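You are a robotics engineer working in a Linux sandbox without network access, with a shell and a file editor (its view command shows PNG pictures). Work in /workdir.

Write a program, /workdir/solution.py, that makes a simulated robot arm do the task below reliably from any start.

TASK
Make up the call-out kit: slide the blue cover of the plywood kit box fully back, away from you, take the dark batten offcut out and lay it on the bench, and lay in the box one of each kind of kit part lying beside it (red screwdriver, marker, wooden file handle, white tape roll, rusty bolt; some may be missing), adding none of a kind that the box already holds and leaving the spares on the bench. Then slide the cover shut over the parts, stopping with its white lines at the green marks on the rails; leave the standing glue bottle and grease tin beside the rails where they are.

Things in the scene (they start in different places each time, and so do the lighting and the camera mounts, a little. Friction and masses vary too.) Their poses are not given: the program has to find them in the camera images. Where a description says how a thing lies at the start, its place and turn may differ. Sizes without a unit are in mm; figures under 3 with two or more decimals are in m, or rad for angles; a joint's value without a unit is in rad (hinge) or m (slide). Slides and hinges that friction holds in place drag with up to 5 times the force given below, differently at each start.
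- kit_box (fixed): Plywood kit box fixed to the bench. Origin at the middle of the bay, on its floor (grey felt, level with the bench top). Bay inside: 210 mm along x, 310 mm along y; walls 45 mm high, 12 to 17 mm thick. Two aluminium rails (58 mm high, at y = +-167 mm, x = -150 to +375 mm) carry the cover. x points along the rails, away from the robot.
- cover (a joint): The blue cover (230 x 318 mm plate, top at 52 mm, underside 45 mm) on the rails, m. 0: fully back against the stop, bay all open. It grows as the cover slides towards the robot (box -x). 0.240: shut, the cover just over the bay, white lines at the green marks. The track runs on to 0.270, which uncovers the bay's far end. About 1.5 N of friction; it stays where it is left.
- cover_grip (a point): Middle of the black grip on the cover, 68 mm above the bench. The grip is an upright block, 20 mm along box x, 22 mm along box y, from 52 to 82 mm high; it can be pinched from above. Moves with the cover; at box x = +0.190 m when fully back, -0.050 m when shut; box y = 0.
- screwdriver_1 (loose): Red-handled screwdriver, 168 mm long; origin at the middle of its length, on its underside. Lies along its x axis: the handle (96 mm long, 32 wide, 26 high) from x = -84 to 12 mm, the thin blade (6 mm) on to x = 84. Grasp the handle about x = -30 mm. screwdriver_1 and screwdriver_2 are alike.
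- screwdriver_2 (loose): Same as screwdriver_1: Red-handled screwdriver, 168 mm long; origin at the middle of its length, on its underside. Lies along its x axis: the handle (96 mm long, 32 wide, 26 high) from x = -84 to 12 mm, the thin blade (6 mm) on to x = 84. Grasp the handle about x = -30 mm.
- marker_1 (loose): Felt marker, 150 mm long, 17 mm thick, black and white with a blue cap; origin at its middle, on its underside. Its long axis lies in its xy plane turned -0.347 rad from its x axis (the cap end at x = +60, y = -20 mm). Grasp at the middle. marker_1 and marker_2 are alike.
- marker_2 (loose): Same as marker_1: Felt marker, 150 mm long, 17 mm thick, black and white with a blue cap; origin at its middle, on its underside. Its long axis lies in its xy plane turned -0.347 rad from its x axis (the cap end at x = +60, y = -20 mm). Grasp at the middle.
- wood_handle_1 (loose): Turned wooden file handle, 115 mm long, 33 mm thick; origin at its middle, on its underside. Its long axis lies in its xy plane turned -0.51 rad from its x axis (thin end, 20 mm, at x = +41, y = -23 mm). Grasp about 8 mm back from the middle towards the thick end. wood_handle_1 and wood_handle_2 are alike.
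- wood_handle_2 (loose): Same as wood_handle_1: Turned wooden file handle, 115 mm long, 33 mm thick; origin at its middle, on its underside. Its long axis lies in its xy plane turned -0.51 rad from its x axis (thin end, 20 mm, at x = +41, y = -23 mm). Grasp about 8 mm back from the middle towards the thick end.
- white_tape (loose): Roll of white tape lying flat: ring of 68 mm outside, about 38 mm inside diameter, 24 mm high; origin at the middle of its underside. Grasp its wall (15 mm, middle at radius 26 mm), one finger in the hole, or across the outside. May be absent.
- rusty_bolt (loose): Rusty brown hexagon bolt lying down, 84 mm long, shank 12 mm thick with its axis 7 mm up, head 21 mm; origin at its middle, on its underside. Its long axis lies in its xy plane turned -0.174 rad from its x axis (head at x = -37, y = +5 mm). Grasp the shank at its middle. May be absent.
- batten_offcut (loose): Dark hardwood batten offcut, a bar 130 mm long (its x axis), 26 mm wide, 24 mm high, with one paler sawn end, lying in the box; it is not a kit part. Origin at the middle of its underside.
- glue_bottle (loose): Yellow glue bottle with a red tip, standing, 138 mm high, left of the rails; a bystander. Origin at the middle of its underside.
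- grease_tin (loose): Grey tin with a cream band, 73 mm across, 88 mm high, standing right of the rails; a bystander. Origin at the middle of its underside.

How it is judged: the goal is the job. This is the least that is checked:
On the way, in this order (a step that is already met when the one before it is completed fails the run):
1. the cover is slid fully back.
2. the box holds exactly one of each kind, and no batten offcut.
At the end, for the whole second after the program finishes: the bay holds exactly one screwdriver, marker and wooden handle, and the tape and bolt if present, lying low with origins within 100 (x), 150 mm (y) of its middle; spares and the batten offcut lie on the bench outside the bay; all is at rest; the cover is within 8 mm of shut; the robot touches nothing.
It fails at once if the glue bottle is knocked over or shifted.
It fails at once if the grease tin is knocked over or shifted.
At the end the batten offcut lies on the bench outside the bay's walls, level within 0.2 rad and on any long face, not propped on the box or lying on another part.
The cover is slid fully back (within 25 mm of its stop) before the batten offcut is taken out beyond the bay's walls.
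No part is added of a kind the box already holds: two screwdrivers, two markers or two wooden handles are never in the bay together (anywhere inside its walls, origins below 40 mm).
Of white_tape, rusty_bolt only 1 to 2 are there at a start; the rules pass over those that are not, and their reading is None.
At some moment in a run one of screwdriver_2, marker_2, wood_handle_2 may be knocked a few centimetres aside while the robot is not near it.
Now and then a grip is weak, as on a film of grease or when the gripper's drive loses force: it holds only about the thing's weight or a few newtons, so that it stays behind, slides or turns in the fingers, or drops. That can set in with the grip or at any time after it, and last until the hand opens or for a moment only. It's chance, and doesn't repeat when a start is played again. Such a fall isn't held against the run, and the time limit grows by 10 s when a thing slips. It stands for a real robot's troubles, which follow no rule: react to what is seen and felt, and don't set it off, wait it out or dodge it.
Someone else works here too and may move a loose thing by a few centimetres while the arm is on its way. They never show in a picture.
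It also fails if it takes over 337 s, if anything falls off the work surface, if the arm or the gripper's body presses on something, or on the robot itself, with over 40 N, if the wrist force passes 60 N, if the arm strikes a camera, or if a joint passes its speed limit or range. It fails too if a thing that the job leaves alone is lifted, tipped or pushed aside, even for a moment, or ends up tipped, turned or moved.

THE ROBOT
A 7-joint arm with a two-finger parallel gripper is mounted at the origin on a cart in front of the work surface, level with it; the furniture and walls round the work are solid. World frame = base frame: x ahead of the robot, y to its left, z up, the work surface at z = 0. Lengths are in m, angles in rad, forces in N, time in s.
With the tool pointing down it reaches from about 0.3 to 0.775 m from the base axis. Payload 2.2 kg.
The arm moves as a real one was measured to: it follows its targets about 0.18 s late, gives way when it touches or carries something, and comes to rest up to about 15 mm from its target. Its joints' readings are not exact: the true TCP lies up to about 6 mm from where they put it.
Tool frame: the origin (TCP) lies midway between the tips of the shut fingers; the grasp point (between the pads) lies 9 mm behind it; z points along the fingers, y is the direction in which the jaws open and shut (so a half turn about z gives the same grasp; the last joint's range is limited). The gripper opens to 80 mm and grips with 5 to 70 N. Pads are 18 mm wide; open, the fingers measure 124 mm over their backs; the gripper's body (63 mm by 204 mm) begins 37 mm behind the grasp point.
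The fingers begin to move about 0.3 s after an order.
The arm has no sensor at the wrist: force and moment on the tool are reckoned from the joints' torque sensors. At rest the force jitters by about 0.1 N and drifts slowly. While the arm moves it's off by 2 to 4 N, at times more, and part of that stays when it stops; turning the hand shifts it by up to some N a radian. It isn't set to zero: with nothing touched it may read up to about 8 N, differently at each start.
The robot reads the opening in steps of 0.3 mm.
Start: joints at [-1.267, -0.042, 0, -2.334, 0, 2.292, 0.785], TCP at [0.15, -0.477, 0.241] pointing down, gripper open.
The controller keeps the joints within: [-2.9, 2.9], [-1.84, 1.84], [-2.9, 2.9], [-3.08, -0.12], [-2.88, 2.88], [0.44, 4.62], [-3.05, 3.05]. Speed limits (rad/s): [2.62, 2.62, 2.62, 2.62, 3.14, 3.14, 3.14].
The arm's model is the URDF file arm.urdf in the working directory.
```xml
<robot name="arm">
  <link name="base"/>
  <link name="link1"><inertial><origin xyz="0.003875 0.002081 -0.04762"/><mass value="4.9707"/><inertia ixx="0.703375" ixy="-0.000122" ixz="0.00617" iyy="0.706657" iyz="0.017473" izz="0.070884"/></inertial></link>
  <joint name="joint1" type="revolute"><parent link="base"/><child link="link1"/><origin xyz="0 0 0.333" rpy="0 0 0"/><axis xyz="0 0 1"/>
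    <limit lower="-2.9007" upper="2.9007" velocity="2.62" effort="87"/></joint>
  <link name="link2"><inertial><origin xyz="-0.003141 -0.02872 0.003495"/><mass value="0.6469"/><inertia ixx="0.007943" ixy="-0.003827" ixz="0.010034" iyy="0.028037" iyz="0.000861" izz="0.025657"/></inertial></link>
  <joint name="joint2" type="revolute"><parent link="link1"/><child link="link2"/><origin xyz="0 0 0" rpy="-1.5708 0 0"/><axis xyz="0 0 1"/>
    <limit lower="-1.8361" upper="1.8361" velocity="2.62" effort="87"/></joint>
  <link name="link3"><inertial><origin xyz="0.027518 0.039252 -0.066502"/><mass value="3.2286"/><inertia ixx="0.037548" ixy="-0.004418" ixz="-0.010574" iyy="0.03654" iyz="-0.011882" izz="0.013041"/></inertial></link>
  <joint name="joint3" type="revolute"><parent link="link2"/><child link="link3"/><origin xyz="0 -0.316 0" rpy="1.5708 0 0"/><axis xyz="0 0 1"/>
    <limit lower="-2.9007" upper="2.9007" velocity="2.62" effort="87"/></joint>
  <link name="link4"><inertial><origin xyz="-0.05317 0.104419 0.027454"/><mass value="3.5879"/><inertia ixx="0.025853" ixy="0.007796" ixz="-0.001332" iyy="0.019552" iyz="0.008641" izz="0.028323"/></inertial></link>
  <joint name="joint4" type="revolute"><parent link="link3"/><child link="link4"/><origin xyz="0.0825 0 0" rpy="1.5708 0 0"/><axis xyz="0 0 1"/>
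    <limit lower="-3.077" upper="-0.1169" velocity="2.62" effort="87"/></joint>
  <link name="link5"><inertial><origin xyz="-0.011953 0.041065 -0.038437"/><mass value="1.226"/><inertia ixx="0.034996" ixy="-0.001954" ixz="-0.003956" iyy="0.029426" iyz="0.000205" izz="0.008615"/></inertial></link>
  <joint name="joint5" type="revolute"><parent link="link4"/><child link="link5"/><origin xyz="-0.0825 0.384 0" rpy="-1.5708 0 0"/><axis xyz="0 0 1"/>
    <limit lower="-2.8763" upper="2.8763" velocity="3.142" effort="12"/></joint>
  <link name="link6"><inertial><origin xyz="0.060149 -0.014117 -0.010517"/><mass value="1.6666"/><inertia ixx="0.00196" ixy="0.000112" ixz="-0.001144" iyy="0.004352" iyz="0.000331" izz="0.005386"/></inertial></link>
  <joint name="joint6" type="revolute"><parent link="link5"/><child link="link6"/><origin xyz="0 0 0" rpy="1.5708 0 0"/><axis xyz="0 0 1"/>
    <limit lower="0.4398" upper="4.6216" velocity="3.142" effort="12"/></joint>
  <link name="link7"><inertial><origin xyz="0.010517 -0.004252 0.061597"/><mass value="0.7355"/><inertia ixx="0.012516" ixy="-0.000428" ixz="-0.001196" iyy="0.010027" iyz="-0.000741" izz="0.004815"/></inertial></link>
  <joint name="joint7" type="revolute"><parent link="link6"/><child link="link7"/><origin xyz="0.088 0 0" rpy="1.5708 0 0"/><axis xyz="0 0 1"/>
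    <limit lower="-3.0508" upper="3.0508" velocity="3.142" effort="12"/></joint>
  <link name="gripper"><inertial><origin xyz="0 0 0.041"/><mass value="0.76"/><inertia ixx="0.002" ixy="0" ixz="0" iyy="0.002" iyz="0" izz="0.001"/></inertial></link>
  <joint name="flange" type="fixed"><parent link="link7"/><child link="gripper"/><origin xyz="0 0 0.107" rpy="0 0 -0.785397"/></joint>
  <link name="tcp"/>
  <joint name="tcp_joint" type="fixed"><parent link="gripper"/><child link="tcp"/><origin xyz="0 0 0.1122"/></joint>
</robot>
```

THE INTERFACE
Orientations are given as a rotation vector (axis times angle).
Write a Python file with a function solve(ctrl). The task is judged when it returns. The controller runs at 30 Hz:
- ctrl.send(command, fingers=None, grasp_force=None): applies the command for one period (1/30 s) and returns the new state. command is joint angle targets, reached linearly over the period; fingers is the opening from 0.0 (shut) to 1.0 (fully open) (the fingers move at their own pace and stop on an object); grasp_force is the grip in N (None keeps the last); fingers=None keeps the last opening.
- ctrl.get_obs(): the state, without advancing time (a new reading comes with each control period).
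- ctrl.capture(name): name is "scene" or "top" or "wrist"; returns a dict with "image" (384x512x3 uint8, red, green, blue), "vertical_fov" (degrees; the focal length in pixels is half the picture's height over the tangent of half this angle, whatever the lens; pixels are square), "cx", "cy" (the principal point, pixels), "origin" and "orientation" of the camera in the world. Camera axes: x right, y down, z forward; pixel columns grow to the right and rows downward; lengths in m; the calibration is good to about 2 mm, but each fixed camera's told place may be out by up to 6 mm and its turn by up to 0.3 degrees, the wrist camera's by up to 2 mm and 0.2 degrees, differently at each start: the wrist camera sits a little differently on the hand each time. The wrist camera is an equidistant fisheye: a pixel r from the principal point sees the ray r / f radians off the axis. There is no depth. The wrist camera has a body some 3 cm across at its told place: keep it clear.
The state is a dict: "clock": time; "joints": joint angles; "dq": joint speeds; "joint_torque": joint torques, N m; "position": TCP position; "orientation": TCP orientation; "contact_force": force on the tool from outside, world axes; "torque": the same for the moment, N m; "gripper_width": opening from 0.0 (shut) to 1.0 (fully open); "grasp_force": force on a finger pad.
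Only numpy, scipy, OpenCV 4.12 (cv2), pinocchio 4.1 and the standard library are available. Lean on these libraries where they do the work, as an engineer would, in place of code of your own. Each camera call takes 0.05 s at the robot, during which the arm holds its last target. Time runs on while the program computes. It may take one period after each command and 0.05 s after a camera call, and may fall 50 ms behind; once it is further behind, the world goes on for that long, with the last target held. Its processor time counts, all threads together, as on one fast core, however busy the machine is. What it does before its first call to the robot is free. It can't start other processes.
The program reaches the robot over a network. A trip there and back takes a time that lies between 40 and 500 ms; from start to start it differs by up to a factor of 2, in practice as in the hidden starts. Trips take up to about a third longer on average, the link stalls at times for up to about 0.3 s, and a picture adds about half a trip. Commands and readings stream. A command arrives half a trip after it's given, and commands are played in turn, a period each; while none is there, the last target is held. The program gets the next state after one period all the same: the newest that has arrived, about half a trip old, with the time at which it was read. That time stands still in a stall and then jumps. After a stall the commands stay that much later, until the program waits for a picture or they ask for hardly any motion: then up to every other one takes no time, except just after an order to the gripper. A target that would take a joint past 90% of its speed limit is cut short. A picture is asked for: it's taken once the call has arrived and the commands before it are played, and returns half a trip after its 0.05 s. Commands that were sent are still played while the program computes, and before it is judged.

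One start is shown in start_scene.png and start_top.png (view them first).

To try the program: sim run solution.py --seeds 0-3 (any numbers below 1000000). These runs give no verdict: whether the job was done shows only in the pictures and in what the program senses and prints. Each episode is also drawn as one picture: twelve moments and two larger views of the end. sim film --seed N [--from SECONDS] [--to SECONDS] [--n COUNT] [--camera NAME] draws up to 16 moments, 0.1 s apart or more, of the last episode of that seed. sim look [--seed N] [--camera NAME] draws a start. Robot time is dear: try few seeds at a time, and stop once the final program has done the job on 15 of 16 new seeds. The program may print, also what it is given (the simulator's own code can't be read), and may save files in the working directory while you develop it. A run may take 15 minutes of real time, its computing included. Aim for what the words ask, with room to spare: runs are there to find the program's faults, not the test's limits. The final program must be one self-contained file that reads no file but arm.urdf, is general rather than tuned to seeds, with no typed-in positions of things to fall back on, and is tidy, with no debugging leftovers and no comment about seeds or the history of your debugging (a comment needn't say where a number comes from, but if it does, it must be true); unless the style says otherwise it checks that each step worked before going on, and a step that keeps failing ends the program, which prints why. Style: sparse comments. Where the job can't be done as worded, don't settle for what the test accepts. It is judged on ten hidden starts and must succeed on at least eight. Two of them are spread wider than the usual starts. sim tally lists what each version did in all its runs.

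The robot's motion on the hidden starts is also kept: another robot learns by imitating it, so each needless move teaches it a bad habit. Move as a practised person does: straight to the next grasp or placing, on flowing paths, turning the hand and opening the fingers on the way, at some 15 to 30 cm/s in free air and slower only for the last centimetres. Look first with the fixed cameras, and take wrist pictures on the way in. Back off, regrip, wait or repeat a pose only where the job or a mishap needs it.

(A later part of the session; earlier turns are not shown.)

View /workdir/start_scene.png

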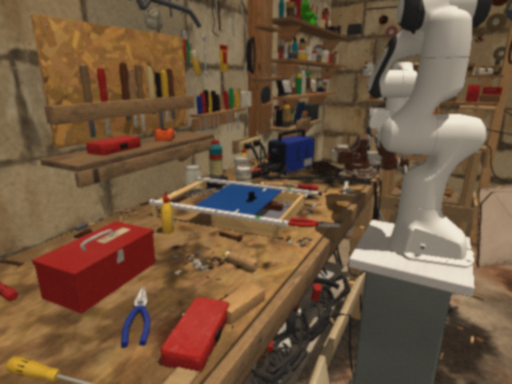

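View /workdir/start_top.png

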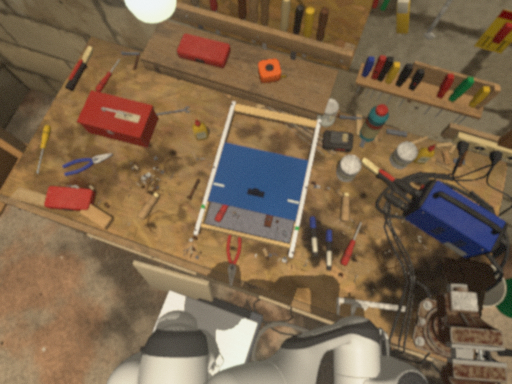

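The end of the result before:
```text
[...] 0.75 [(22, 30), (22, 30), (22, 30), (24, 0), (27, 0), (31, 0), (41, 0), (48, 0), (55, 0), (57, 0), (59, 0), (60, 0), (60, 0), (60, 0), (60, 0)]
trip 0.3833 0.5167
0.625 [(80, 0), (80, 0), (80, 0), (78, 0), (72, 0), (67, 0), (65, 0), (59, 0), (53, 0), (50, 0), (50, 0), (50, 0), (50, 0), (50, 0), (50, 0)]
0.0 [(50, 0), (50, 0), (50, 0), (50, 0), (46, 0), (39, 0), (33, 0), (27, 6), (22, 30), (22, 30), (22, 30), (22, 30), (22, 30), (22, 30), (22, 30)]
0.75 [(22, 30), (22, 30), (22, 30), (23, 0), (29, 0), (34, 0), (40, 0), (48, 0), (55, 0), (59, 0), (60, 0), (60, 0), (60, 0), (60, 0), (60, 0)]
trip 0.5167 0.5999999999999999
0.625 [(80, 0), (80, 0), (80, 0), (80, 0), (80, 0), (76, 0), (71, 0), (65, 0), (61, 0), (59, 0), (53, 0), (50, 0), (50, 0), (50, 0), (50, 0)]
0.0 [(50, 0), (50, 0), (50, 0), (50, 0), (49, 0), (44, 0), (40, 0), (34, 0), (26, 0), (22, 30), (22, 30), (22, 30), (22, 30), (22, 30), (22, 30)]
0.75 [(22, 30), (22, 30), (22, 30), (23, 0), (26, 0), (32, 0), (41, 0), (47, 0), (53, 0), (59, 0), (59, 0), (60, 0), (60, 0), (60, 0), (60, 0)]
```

```bash
cd /workdir; python3 - <<'E'
s=open('dev/p_arm.py').read()
s=s.replace('''    def move(self, legs, watch=None, blend=0.45):
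        """Flows through (pose, speed) legs; stops early and returns False once watch() is true."""''','''    def move(self, legs, watch=None, opening=None, lead=0.25, blend=0.45):
        """Flows through (pose, speed) legs and orders the opening lead seconds before the end.

        Stops early and returns False once watch() is true.
        """''')
s=s.replace('''            after = self._ik(path[i, :3]''','''            if opening is not None and (len(path) - i) * DT <= lead:
                self.opening = opening
            after = self._ik(path[i, :3]''')
s=s.replace('''                self.move([(np.r_[self.pose[:3] + 0.5 * (path[min(i + 4, len(path) - 1), :3] - self.pose[:3]),
                                  self.pose[3:]], FAST)], blend=0.15)
                return False
''','''                self._brake(path[i] - path[i - 1])
                return False
''')
s=s.replace('''    def look(self, camera="wrist"):
        shot = self.ctrl.capture(camera)
        self.obs = self.ctrl.get_obs()
''','''    def _brake(self, step):
        for share in (0.85, 0.65, 0.45, 0.25, 0.1, 0.0):
            self.pose = self.pose + share * step
            q = self._ik(self.pose[:3], hand_rotation(self.pose), self.q)
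            self._send(q, (q - self.q) / DT, np.zeros(7))

    def settle(self):
        self.hold(self.delay)
        self.hold(0.6, until=lambda: np.abs(self.obs["dq"]).max() < 0.01)

    def bump_watch(self, limit):
        rest = np.array(self.obs["contact_force"])
        return lambda: np.linalg.norm(self.obs["contact_force"] - rest) > limit

    def look(self, camera="wrist"):
        asked = self.obs["clock"]
        shot = self.ctrl.capture(camera)
        self.obs = self.ctrl.get_obs()
        self.delay += 0.3 * (min(self.obs["clock"] - asked, 0.8) - self.delay)
''')
s=s.replace("FULL_OPEN, 30.0","FULL_OPEN, 35.0").replace("FAST, MEDIUM, SLOW = 0.27, 0.16, 0.05","FINGER_SPEED = 0.1\nFAST, MEDIUM, SLOW = 0.27, 0.17, 0.06")
open('dev/p_arm.py','w').write(s)

s=open('dev/p_view.py').read()
s=s.replace('''        def pixels(points):
            return self.project(self.tcp + points @ self.hand.T).astype(np.int32)

        edge = pixels(grid([0.027], np.linspace(-0.12, 0.16, 15), [-0.054]))
''','''        edge = self.project(self.tcp + grid([0.027], np.linspace(-0.12, 0.16, 15), [-0.054]) @ self.hand.T)
''')
s=s.replace('''            cv2.fillConvexPoly(self.clear, cv2.convexHull(pixels(finger * [1, side, 1])), 0)
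''','''            self.hide(finger * [1, side, 1])

    def hide(self, hand_points):
        pixels = self.project(self.tcp + hand_points @ self.hand.T).astype(np.int32)
        cv2.fillConvexPoly(self.clear, cv2.convexHull(pixels), 0)
''')
s=s.replace('''    @classmethod
    def find(''','''    def blocks(self):
        """Walls, rails, stop, cover and grip as (x, y, half length, half width, top) in the box frame."""
        return [(-0.1135, 0, 0.0085, 0.165, WALL_TOP), (0.1135, 0, 0.0085, 0.165, WALL_TOP),
                (0, 0.1635, 0.122, 0.0085, WALL_TOP), (0, -0.1635, 0.122, 0.0085, WALL_TOP),
                (0.1125, RAIL_Y, 0.2625, 0.0075, RAIL_TOP), (0.1125, -RAIL_Y, 0.2625, 0.0075, RAIL_TOP),
                (0.365, 0, 0.012, 0.165, RAIL_TOP), (SHUT - self.cover, 0, 0.115, 0.159, COVER_TOP),
                (GRIP_BACK - self.cover, 0, 0.01, 0.011, GRIP_TOP)]

    @classmethod
    def find(''')
open('dev/p_view.py','w').write(s)

s=open('dev/p_parts.py').read()
s=s.replace("grasp_x=0, depth=(4, 8), enough=0.5):","depth, grasp_x=0, enough=0.6):")
s=s.replace('''        self.round = name == "tape"
''','''        self.round = name == "tape"
        self.seen_at = self.height * (0.8 if self.round else 0.5)
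''')
s=s.replace('''    def __init__(self, view, centre, reach, level=0.0):
        self.view, self.level = view, level
''','''    def __init__(self, view, box, centre, reach):
        self.view, self.level = view, box.level
''').replace("self.z = level + 0.012","self.z = box.level + 0.012")
s=s.replace("np.add(reach, 0.06), self.step, self.z)\n","reach, self.step, self.z)\n        self.open = self.seen & ~self._behind(box)\n")
s=s.replace('''ramp(warm, 0.02, 0.1)
''','''ramp(warm, 0.02, 0.1) * self.open
        blue = ramp(yellow, -0.1, -0.4) * self.open
        self.bare = self._blur(wood, 0.01)
''').replace('"blue": ramp(yellow, -0.1, -0.4),','"blue": blue,')
s=s.replace('''    def _blur(self''','''    def cells(self, xy):
        return np.rint((xy - self.xy[0, 0]) / self.step).astype(np.int32)

    def sample(self, image, xy):
        cells = self.cells(xy)
        inside = np.all((cells >= 0) & (cells < image.shape), axis=-1)
        cells[~inside] = 0
        return image[cells[..., 0], cells[..., 1]] * inside

    def _to_height(self, xy, z_from, z_to):
        eye = self.view.origin
        return eye[:2] + (xy - eye[:2]) * (eye[2] - z_to) / (eye[2] - z_from)

    def _behind(self, box):
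        mask = np.zeros(self.seen.shape, np.uint8)
        for x, y, a, b, top in box.blocks():
            corners = box.world(grid([x - a, x + a], [y - b, y + b]))
            bottom = top - 0.012 if max(a, b) > 0.2 or min(a, b) > 0.1 else 0.006
            shadow = np.vstack([self._to_height(corners, box.level + z, self.z) for z in (bottom, top)])
            cv2.fillConvexPoly(mask, cv2.convexHull(self.cells(shadow)[:, ::-1].copy()), 1)
        return mask > 0

    def shows(self, part):
        """The share of the part's outline that this picture has in plain view."""
        return self.sample(self.open, part.outline()).mean()

    def _blur(self''')
s=s.replace('''    def along(self, x):
        return self.xy + np.multiply.outer(x, heading(self.yaw))
''','''    def along(self, x):
        return self.xy + np.multiply.outer(x, heading(self.yaw))

    def outline(self):
        return self.xy + turn(self.kind.outline / 1000, self.yaw)

    def covers(self, other):
        """The share of the other part's middle line that lies within this part."""
        x, y = 1000 * turn(other.along(np.linspace(-0.9, 0.9, 19) * other.kind.half[0]) - self.xy, -self.yaw).T
        if self.kind.round:
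            return np.mean(np.hypot(x, y) < self.kind.xs[-1])
        return np.mean((np.abs(x) < self.kind.xs[-1]) & (np.abs(y) < self.kind.radius(x) + 1))
''')
s=s.replace("def find(self, kind, least=None):","def find(self, kind, least):")
s=s.replace('''        for hop, swing in ((4, 0.04), (4, 0.04), (3, 0.04), (2, 0.04), (2, 0.03), (1, 0.02), (1, 0.02), (1, 0.01)):
            trial_cells = cells[:, None] + hop * around
''','''        for hop, swing in ((3, 0.04), (2, 0.03), (0, 0.02), (3, 0.04), (2, 0.03), (1, 0.02), (1, 0.02), (1, 0.01)):
            lengthwise = np.multiply.outer(np.arange(-0.04, 0.0401, 0.004) / self.step, heading(angles).T)
            shifts = hop * around if hop else (np.rint(lengthwise).astype(np.int32) @ np.int32([self.stride, 1])).T
            trial_cells = cells[:, None] + shifts
''')
i=s.index("            xy = anchor - kind")
s=s[:i]+'''            xy = self._to_height(anchor - kind.anchor_x / 1000 * heading(angles[n]), self.z, self.level + kind.seen_at)
            parts.append(Part(kind, xy, wrap(angles[n]), float(scores[n, i[n], j[n]])))
        return distinct(part for part in parts if part.score > least)


def distinct(parts):
    """Keeps the best of sightings that claim the same patch of bench."""
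    kept = []
    for part in sorted(parts, key=lambda p: -p.score):
        if not any(other.covers(part) > (0.15 if other.kind is part.kind else 0.55) for other in kept):
            kept.append(part)
    return kept
'''
s=s.replace("MARGIN = 0.145","MARGIN = 0.2")
s=s.replace("grasp_x=-33, depth=(4, 10))","depth=(9, 5, 11), grasp_x=-33)").replace("depth=(3, 6))","depth=(4, 2.5, 6), enough=0.65)").replace("grasp_x=-8, depth=(6, 13))","depth=(11, 7, 14), grasp_x=-8, enough=0.68)").replace("depth=(6, 14))","depth=(12, 7, 15), enough=0.75)").replace("grasp_x=-6, depth=(2.5, 4.5))","depth=(2, 3, 4), grasp_x=-6)").replace("depth=(6, 15))","depth=(11, 7, 15))")
open('dev/p_parts.py','w').write(s)
E
cat > dev/p_plan.py <<'E'


def find_bystanders(view, box):
    """The glue bottle and the grease tin, each as (xy, radius, height)."""
    def logs(side, z):
        colour, _, xy = view.plan(box.world([0.16, side * 0.335]), (0.2, 0.15), 0.003, z, box.yaw)
        return np.moveaxis(np.log(cv2.GaussianBlur(colour, (0, 0), 1) + 6), -1, 0), xy

    (red, green, blue), xy = logs(1, 0.055)
    bottle = xy[largest_blob((green - blue > 0.85) & (red - green < 0.32))]
    (red, green, blue), xy = logs(-1, 0.088)
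    pale = green - 2 * np.abs(green - blue) - 2 * np.abs(red - green)
    radius = np.linalg.norm(grid(*[np.arange(-16, 17) * 0.003] * 2), axis=1).reshape(33, 33)
    lid, around = radius < 0.034, (radius > 0.04) & (radius < 0.048)
    match = cv2.filter2D(pale, -1, lid / lid.sum() - around / around.sum())
    if len(bottle) < 30 or match.max() < 0.2:
        raise Failure("the glue bottle or the grease tin is not in view")
    return [(bottle.mean(axis=0), 0.032, 0.14), (xy.reshape(-1, 2)[match.argmax()], 0.039, 0.09)]


# ---------------------------------------------------------------- choosing hand poses

LEANS = np.array([0, 0.08, -0.08, 0.16, -0.16, 0.24, -0.24, 0.32, -0.32])
BODY = np.vstack([grid([-0.026, 0, 0.026], np.linspace(-0.102, 0.102, 19), [-0.046]),
                  grid([-0.032, 0.032], np.linspace(-0.104, 0.104, 7), [-0.065, -0.11]),
                  grid([0.05, 0.087], [0.008, 0.042], [-0.075])])
FINGER = np.vstack([grid([-0.009, 0.009], [0, 0.011], [0]), grid([-0.01, 0.01], [0.016], [-0.018]),
                    grid([-0.01, 0.01], [0.022], [-0.032])])


def hand_points(poses, openings):
    """Points on the fingers and on the hand's body, in the world, for every pose."""
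    finger = FINGER + np.multiply.outer(openings / 2, [0, 1, 0])[:, None]
    local = np.concatenate([finger, finger * [1, -1, 1], np.broadcast_to(BODY, (len(poses),) + BODY.shape)], axis=1)
    points = poses[:, None, :3] + local @ hand_rotation(poses).transpose(0, 2, 1)
    return np.split(points.astype(np.float32), [2 * len(FINGER)], axis=1)


def clearance(points, solids):
    """Least distance of each set of points from upright solids (x, y, yaw, half length, half width, radius, top)."""
    least = np.full(len(points), 0.1)
    low, high = points[..., :2].min(axis=(0, 1)), points[..., :2].max(axis=(0, 1))
    for x, y, yaw, a, b, radius, top in np.float32(solids):
        if np.linalg.norm(np.clip([x, y], low, high) - [x, y]) > np.hypot(a, b) + radius + 0.05:
            continue
        c, s = np.cos(yaw), np.sin(yaw)
        dx, dy = points[..., 0] - x, points[..., 1] - y
        u, v = np.abs(c * dx + s * dy) - a, np.abs(c * dy - s * dx) - b
        beside = np.sqrt(np.maximum(u, 0) ** 2 + np.maximum(v, 0) ** 2) + np.minimum(np.maximum(u, v), 0) - radius
        least = np.minimum(least, np.maximum(beside, points[..., 2] - top).min(axis=1))
    return least


def short_of(wanted, value):
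    """Shortfall in mm."""
    return 1000 * np.maximum(wanted - value, 0)


@dataclass
class Hold:
    """How a part sits in the hand."""
    kind: Kind
    offset: float  # of the fingers along the part
    twist: float  # part's yaw less the hand's
    depth: float  # of the fingertips above the part's underside
    width: float

    def part_at(self, pose):
        yaw = pose[3] + self.twist
        return Part(self.kind, pose[:2] - self.offset * heading(yaw), wrap(yaw))


class Scene:
    """What is known of the box and the things round it, and where the hand fits among them."""

    def __init__(self, box, bystanders):
        self.box, self.bystanders = box, bystanders
        self.parts = []

    def of_kind(self, kind):
        return [part for part in self.parts if part.kind is kind]

    def in_bay(self, part):
        return np.all(np.abs(self.box.local(part.xy)) < BAY + 0.01)

    def on_top(self, part):
        return any(part.covers(other) > 0.1 for other in self.parts[:self.parts.index(part)])

    def stowed(self, part):
        return np.all(np.abs(self.box.local(part.outline())) < BAY + 0.005) and not self.on_top(part)

    def set_aside(self, part):
        points = np.c_[part.outline(), np.full(len(part.kind.outline), self.box.level)][None]
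        others = self._part_solids(part)
        return (not self.in_bay(part) and clearance(points, self._box_solids())[0] > 0.002
                and clearance(points, others)[0] > -0.004)

    def _box_solids(self):
        box = self.box
        return [(*box.world([x, y]), box.yaw, a, b, 0, box.level + top) for x, y, a, b, top in box.blocks()]

    def _part_solids(self, but=None):
        solids = []
        for part in self.parts:
            kind, top = part.kind, self.box.level + part.kind.height
            if part is but:
                continue
            if kind.round:
                solids.append((*part.xy, 0, 0, 0, kind.half[1], top))
            elif kind is SCREWDRIVER:
                solids.append((*part.along(-0.036), part.yaw, 0.038, 0.005, 0.01, top))
                solids.append((*part.along(0.048), part.yaw, 0.036, 0.003, 0, top - 0.009))
            else:
                solids.append((*part.xy, part.yaw, *(kind.half - 0.005), 0.005, top))
        return solids

    def _standing_solids(self):
        return [(*xy, 0, 0, 0, radius, self.box.level + top) for xy, radius, top in self.bystanders]

    def _hand_cost(self, poses, openings, but=None):
        fingers, body = hand_points(poses, openings)
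        both = np.concatenate([fingers, body], axis=1)
        box, parts, level = self._box_solids(), self._part_solids(but), self.box.level
        reach, bearing = np.hypot(poses[:, 0], poses[:, 1]), np.arctan2(poses[:, 1], poses[:, 0])
        over_box, standing = clearance(body, box), clearance(both, self._standing_solids())
        return (1.0 * short_of(0.005, over_box) + 2.0 * short_of(0.001, over_box)
                + 1.0 * short_of(0.006, clearance(fingers, box))
                + 0.7 * short_of(0.006, clearance(fingers, parts)) + 0.7 * short_of(0.004, clearance(body, parts))
                + 0.3 * short_of(0.025, standing) + 10 * short_of(0.01, standing)
                + 2.0 * short_of(0.001, fingers[..., 2].min(axis=1) - level)
                + 2.0 * short_of(0.006, body[..., 2].min(axis=1) - level)
                + short_of(0.31, reach) + short_of(reach, 0.77)
                + short_of(-1.95, poses[:, 3] - bearing) + short_of(poses[:, 3] - bearing, 3.3)
                + 9 * np.abs(poses[:, 4]) + 1.0 * np.abs(poses[:, 3] - self.box.yaw))

    def best_grasp(self, part):
        """The best (cost, hand pose, opening, hold) for picking the part up."""
        kind = part.kind
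        if kind.round:
            offsets, yaws, spares = [0], self.box.yaw + np.linspace(-np.pi / 2, np.pi / 2, 9), [0.012]
        else:
            offsets, spares = kind.grasp_x + np.array([0, -0.01, 0.01, -0.02]), [0.028, 0.015]
            yaws = [yaw for yaw in wrap(part.yaw, np.pi) + np.array([0, -np.pi, np.pi]) if -2.3 < yaw < 3.4]
        offset, yaw, spare, depth, lean = grid(offsets, yaws, spares, kind.depth, LEANS).T
        width = 2 * kind.radius(1000 * offset) / 1000
        poses = np.c_[part.along(offset), self.box.level + depth, yaw, lean]
        poses[:, :2] += ((kind.height / 2 - depth) * np.tan(lean) * heading(yaw - np.pi / 2)).T * -1
        cost = (self._hand_cost(poses, width + spare, part) + 200 * np.abs(offset - kind.grasp_x)
                + 300 * np.abs(depth - kind.depth[0]) + 1.5 * (spare < 0.02) * (not kind.round))
        i = cost.argmin()
        hold = Hold(kind, offset[i], wrap(part.yaw - yaw[i]), depth[i], width[i])
        return cost[i], poses[i], width[i] + spare[i], hold

    def best_place(self, hold, xy, yaw, cost, gap):
        """The best of the spots (xy of the part, hand yaw) for laying it down, as (cost, hand pose, opening)."""
        kind, level = hold.kind, self.box.level
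        outline = xy[:, None] + turn(kind.outline[None] / 1000, (yaw + hold.twist)[:, None])
        points = np.float32(np.dstack([outline, np.full(outline.shape[:2], level - 0.05)]))
        walls, others = clearance(points, self._box_solids()), clearance(points, self._part_solids())
        cost = (cost + 0.25 * short_of(gap, walls) + 3 * short_of(0.006, walls)
                + 0.25 * short_of(gap, others) + 3 * short_of(0.005, others)
                + short_of(0.05, clearance(points, self._standing_solids())))
        spot, drop, lean = grid(np.argsort(cost)[:60], [0.001, 0.004], LEANS[:5]).T
        spot = spot.astype(int)
        poses = np.c_[xy[spot] + hold.offset * heading(yaw[spot] + hold.twist).T,
                      level + hold.depth + drop, yaw[spot], lean]
        opening = min(hold.width + 0.012, FULL_OPEN)
        cost = cost[spot] + self._hand_cost(poses, np.full(len(poses), opening)) + 700 * drop
        return cost.min(), poses[cost.argmin()], opening

    def place_in_bay(self, hold, side):
        """Long parts are ranked lengthwise towards one side; bolt and tape share the other side."""
        twists = [0, np.pi / 2, -np.pi / 2, 0.7, -0.7] if hold.kind.round else [0, np.pi / 2, -np.pi / 2]
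        x, y, twist = grid(np.arange(-0.06, 0.061, 0.01), np.arange(-0.125, 0.126, 0.005), twists).T
        if hold.kind in PAIRED:
            cost = 40 * np.abs(x) + 70 * np.abs(y - 0.05 * side)
        else:
            home = (0.045, -0.095 * side) if hold.kind.round else (-0.045, -0.045 * side)
            cost = 50 * np.hypot(x - home[0], y - home[1])
        return self.best_place(hold, self.box.world(np.c_[x, y]), self.box.yaw + twist, cost + 1.5 * np.abs(twist), 0.02)

    def place_on_bench(self, hold, top, start, then):
        """A bare spot beside the box that lengthens the way from start to then the least."""
        across = np.arange(0.22, 0.451, 0.01)
        xy = self.box.world(grid(np.arange(-0.14, 0.141, 0.02), np.r_[across, -across]))
        xy = xy[(xy[:, 0] > BENCH_X[0]) & (xy[:, 0] < BENCH_X[1]) & (np.abs(xy[:, 1]) < BENCH_Y)]
        bare = top.sample(top.bare, xy[:, None] + turn(hold.kind.outline / 1000, self.box.yaw)).mean(axis=1)
        way = np.linalg.norm(xy - start, axis=1) + np.linalg.norm(xy - then, axis=1)
        return self.best_place(hold, xy, np.full(len(xy), self.box.yaw), 12 * way - 8 * bare, 0.05)
E
sed -i 's/^LEANS = /BENCH_X, BENCH_Y = (0.36, 0.62), 0.45  # where a part may be laid: on the bench and within easy reach\nLEANS = /' dev/p_plan.py
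cat dev/p_arm.py dev/p_view.py dev/p_parts.py dev/p_plan.py > dev/base.py
cat > dev/v12.py <<'E'
from lib import *
from base import *
from v10 import draw
import time
ims=[]
for n,f in enumerate(sorted(glob.glob('data/cap_*'))):
    v=View(pickle.load(open(f,'rb'))['top']); b=Box.find(v); b.refine(v); S=Scene(b,find_bystanders(v,b)); P=Plan(v,b,np.array([.53,0]),(.27,.6))
    ps=distinct(p for k in KIT for p in P.find(k,.4) if not S.in_bay(p))
    S.parts=[p for p in ps if p.score>p.kind.enough]; b.cover=0
    o=''
    for k in KIT:
        o+=' |'+k.name[:2]
        for p in [p for p in ps if p.kind is k][:3]:
            o+=' %.2f'%p.score
            if p in S.parts:
                t=time.time();g=S.best_grasp(p);t=time.time()-t
                if g[0]>5: o+='(%.0f %.2f %.1f)'%(g[0],g[1][4],g[1][3])
    print(n,o)
    im=draw(v,[p for p in ps if p.score>.5],2)
    for xy,r,h in S.bystanders:
        for z in (0,h):
            for u in v.project(np.c_[xy+ring(r),np.full(20,z)])*2: cv2.circle(im,tuple(u.astype(int)),1,(255,0,0),-1)
    ims.append(im[190:690,230:860])
print(t)
for n in range(6): a=(ims+[ims[0]*0]*9)[12*n:12*n+12]; save(f'pics/o{n}.png',np.vstack([np.hstack(a[3*i:3*i+3]) for i in range(4)]))
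E
OMP_NUM_THREADS=1 python3 dev/v12.py
```

```text
0  |sc 0.84 |ma 0.90 0.85 0.53 |ha 0.82 0.78 0.58 |ta 0.91 0.53 |bo 0.60
1  |sc 0.80 |ma 0.90 0.90 0.51 |ha 0.92 0.82 0.59 |ta 0.59 |bo 0.80
2  |sc 0.86 0.75 |ma 0.91 0.51 |ha 0.82 0.75 0.59 |ta 0.63 |bo 0.63(5 -0.16 -0.2)
3  |sc 0.87 0.81 |ma 0.92 0.92 0.52 |ha 0.78 0.57 0.57 |ta 0.96 0.57 |bo 0.81
4  |sc 0.85 0.78 |ma 0.91 0.51 |ha 0.83 0.83 0.58 |ta 0.97 |bo 0.85
5  |sc 0.79 0.76 |ma 0.89 0.49 |ha 0.76 0.70 0.58 |ta 0.98 |bo
6  |sc 0.74 0.69 |ma 0.90(16 0.16 -0.0) 0.48 |ha 0.84 0.72(12 0.00 -0.0) 0.69 |ta 0.97 0.57 0.41 |bo 0.62(147 0.32 -0.3)
7  |sc 0.87 0.82 |ma 0.91 0.47 |ha 0.90 0.69 0.58 |ta 0.51 |bo 0.83
8  |sc 0.87 0.82 |ma 0.93 0.92 0.46 |ha 0.85 0.68 0.61 |ta 0.98 |bo 0.80(6 -0.16 0.2)
9  |sc 0.85 |ma 0.91 0.86 0.51 |ha 0.86 0.79 0.68(17 0.08 0.5) |ta 0.98 0.64 |bo 0.77(8 -0.16 0.4)
10  |sc 0.88 0.76 |ma 0.90 0.90 0.55 |ha 0.65 0.58 0.57 |ta 0.50 |bo 0.55
11  |sc 0.82 |ma 0.89 0.86 0.47 |ha 0.84 0.76 0.61 |ta 0.98 0.57 |bo 0.64(52 0.32 -0.7)
12  |sc 0.81(14 0.00 0.1) 0.80(14 0.00 -0.1) |ma 0.92(5 0.00 0.3) 0.53 |ha 0.90 0.79(14 0.00 0.0) 0.71 |ta |bo 0.81(13 -0.16 0.6)
13  |sc 0.82 |ma 0.91(6 -0.16 0.4) 0.89 0.50 |ha 0.86 0.78 0.55 |ta 0.95 0.57 |bo
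14  |sc 0.89(6 0.08 0.4) 0.78 |ma 0.92 0.57 |ha 0.93 0.84 0.66 |ta 0.94 0.58 |bo 0.78(8 -0.16 -0.2)
15  |sc 0.81 0.68 |ma 0.91 0.47 |ha 0.82 0.80 0.61 |ta 0.98 |bo 0.77
16  |sc 0.77 0.72 |ma 0.87(5 0.16 0.0) 0.87 0.49 |ha 0.83 0.58 0.56 |ta 0.53 |bo 0.61
17  |sc 0.72 0.71 |ma 0.87 0.51 |ha 0.83 0.81 0.61 |ta |bo 0.80
18  |sc 0.82 |ma 0.89 0.53 |ha 0.80 0.70 0.56 |ta 0.93 0.61 |bo 0.73(13 0.16 -0.1)
19  |sc 0.83 0.81 |ma 0.91 0.88 0.53 |ha 0.70 0.55 0.52 |ta 0.97 |bo
20  |sc 0.84 0.82 |ma 0.91 0.88 0.50 |ha 0.76 0.63 0.56 |ta 0.96 0.58 |bo 0.67(5 0.16 -0.1)
21  |sc 0.82 0.63 |ma 0.89 0.86 0.50 |ha 0.90 0.61 0.54 |ta 0.93 |bo
22  |sc 0.86 0.81 |ma 0.88 0.55 |ha 0.74 0.68 0.65 |ta 0.98 0.49 |bo 0.86
23  |sc 0.88 0.41 |ma 0.89 0.88(5 0.16 -0.1) 0.52 |ha 0.90(6 0.08 0.0) 0.80 0.56 |ta 0.94 0.61 |bo 0.68(13 -0.24 -0.0)
24  |sc 0.81 0.70 |ma 0.92 0.89 0.50 |ha 0.72 0.61 0.60 |ta |bo 0.75
25  |sc 0.81 0.78(73 -0.24 0.2) |ma 0.91 0.44 |ha 0.83 0.76 0.60 |ta 0.98 |bo 0.80
26  |sc 0.86 0.83 |ma 0.86 0.49 |ha 0.80 0.69 0.62 |ta |bo 0.78
27  |sc 0.76(37 -0.08 -0.3) 0.73 |ma 0.90 0.55 |ha 0.93 0.69 0.58 |ta 0.58 0.43 |bo 0.68
28  |sc 0.86(45 0.00 0.1) 0.84 |ma 0.91 0.91 0.50 |ha 0.89 0.62 0.62 |ta |bo 0.79
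29  |sc 0.89 0.75 |ma 0.88 0.50 |ha 0.91 0.69 0.65 |ta 0.95 |bo 0.67(14 -0.24 -0.4)
30  |sc 0.84 0.83 |ma 0.88 0.49 |ha 0.82 0.81(9 0.16 -0.0) 0.54 |ta 0.94 |bo 0.77
31  |sc 0.86 0.82 |ma 0.89 0.88 0.50 |ha 0.76 0.59 0.58 |ta 0.98 0.54 0.41 |bo 0.84
32  |sc 0.85 |ma 0.92 0.88 0.49 |ha 0.84 0.79 0.65 |ta 0.98 |bo 0.80
33  |sc 0.83 0.81 |ma 0.92 0.86 0.52 |ha 0.71 0.63 0.62 |ta 0.97 |bo
34  |sc 0.78 |ma 0.88 0.85 0.49 |ha 0.78 0.74 0.55 |ta 0.52 |bo 0.49
35  |sc 0.70 0.64 |ma 0.87 0.86 0.48 |ha 0.75 0.61 0.54 |ta 0.92 0.51 |bo
36  |sc 0.77 0.76 |ma 0.89 0.88 0.51 |ha 0.67 0.58 0.56 |ta 0.98 |bo 0.68
37  |sc 0.80 0.78 |ma 0.92 0.91 0.46 |ha 0.69 0.60 0.58 |ta 0.98 0.60 |bo 0.73
38  |sc 0.79 0.76 |ma 0.91 0.51 |ha 0.67 0.66 0.62 |ta 0.82(40 0.00 -1.7) 0.56 |bo
39  |sc 0.83 0.80 |ma 0.91 0.47 |ha 0.85 0.81 0.59 |ta 0.96 0.40 |bo 0.80
40  |sc 0.77 0.68 |ma 0.92 0.50 |ha 0.81 0.76 0.56 |ta 0.97 |bo
41  |sc 0.79 0.78 |ma 0.92 0.49 |ha 0.85 0.79 0.58 |ta 0.95 0.55 0.42 |bo 0.64(12 0.16 0.2)
42  |sc 0.69 0.63 |ma 0.88 0.48 |ha 0.74(6 0.16 -0.1) 0.70 0.62 |ta 0.98 0.62 |bo 0.52
43  |sc 0.87 0.82 |ma 0.89 0.52 |ha 0.92 0.81 0.56 |ta 0.93 |bo 0.82(8 0.00 0.3)
44  |sc 0.84 |ma 0.89(34 -0.08 0.2) 0.83 0.50 |ha 0.87 0.70 0.59 |ta 0.93 0.62 0.40 |bo 0.60
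45  |sc 0.83 |ma 0.87 0.53 |ha 0.75 0.74 0.58 |ta 0.94 0.57 |bo
46  |sc 0.83 0.78 |ma 0.91 0.48 |ha 0.92 0.64 0.63 |ta |bo 0.79(6 0.16 -0.2)
47  |sc 0.83 0.79 |ma 0.89 0.89 0.54 |ha 0.75 0.63 0.50 |ta 0.61 |bo 0.83
48  |sc 0.82 0.77 |ma 0.89(5 -0.16 0.3) 0.82 0.51 |ha 0.73 0.61 0.54 |ta 0.56 |bo 0.71
49  |sc 0.71 0.62 |ma 0.92 0.87 0.49 |ha 0.80 0.59 0.55 |ta 0.44 |bo 0.66(166 0.32 0.0)
50  |sc 0.89 0.85 |ma 0.88 0.52 |ha 0.77 0.74 0.60 |ta 0.97 0.53 |bo 0.79
51  |sc 0.77 0.77 |ma 0.90 0.51 |ha 0.85 0.82 0.58 |ta 0.98 |bo 0.85(8 -0.16 -0.4)
52  |sc 0.85 |ma 0.89 0.87 0.51 |ha 0.77 0.70 0.60 |ta 0.96 0.59 |bo
53  |sc 0.85 0.78 |ma 0.86 0.53 |ha 0.75 0.71 0.55 |ta 0.97 |bo 0.81
54  |sc 0.73 |ma 0.90 0.89 0.50 |ha 0.91 0.72 0.59 |ta 0.53 |bo 0.45
55  |sc 0.82 |ma 0.93 0.89 0.52 |ha 0.82 0.66 0.54 |ta 0.98 |bo
56  |sc 0.80 |ma 0.91 0.88 0.52 |ha 0.83 0.77 0.55 |ta 0.96 |bo
57  |sc 0.82 0.79 |ma 0.87 0.51 |ha 0.82(48 -0.32 0.1) 0.81 0.63 |ta 0.97 0.55 |bo
58  |sc 0.69 0.63 |ma 0.90 0.90 0.45 |ha 0.74 0.58 0.57 |ta 0.95 0.61 |bo 0.81
59  |sc 0.87 |ma 0.91 0.88 0.52 |ha 0.76 0.67 0.60 |ta 0.53 |bo 0.79
60  |sc 0.83 0.68 |ma 0.89 0.88 0.53 |ha 0.81(5 0.08 0.0) 0.61 0.57 |ta 0.94 0.61 |bo 0.82
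61  |sc 0.79 0.77 |ma 0.89(39 -0.08 0.2) 0.52 |ha 0.82 0.76 0.60 |ta 0.98 0.54 |bo 0.79
62  |sc 0.86 0.74 |ma 0.88 0.87 0.53 |ha 0.75 0.62 0.59 |ta |bo 0.82(8 -0.16 -0.3)
63  |sc 0.81 0.72 |ma 0.87 0.51 |ha 0.69 0.63 0.61 |ta 0.97 0.51 |bo 0.68(6 -0.16 0.4)
0.005085945129394531
```

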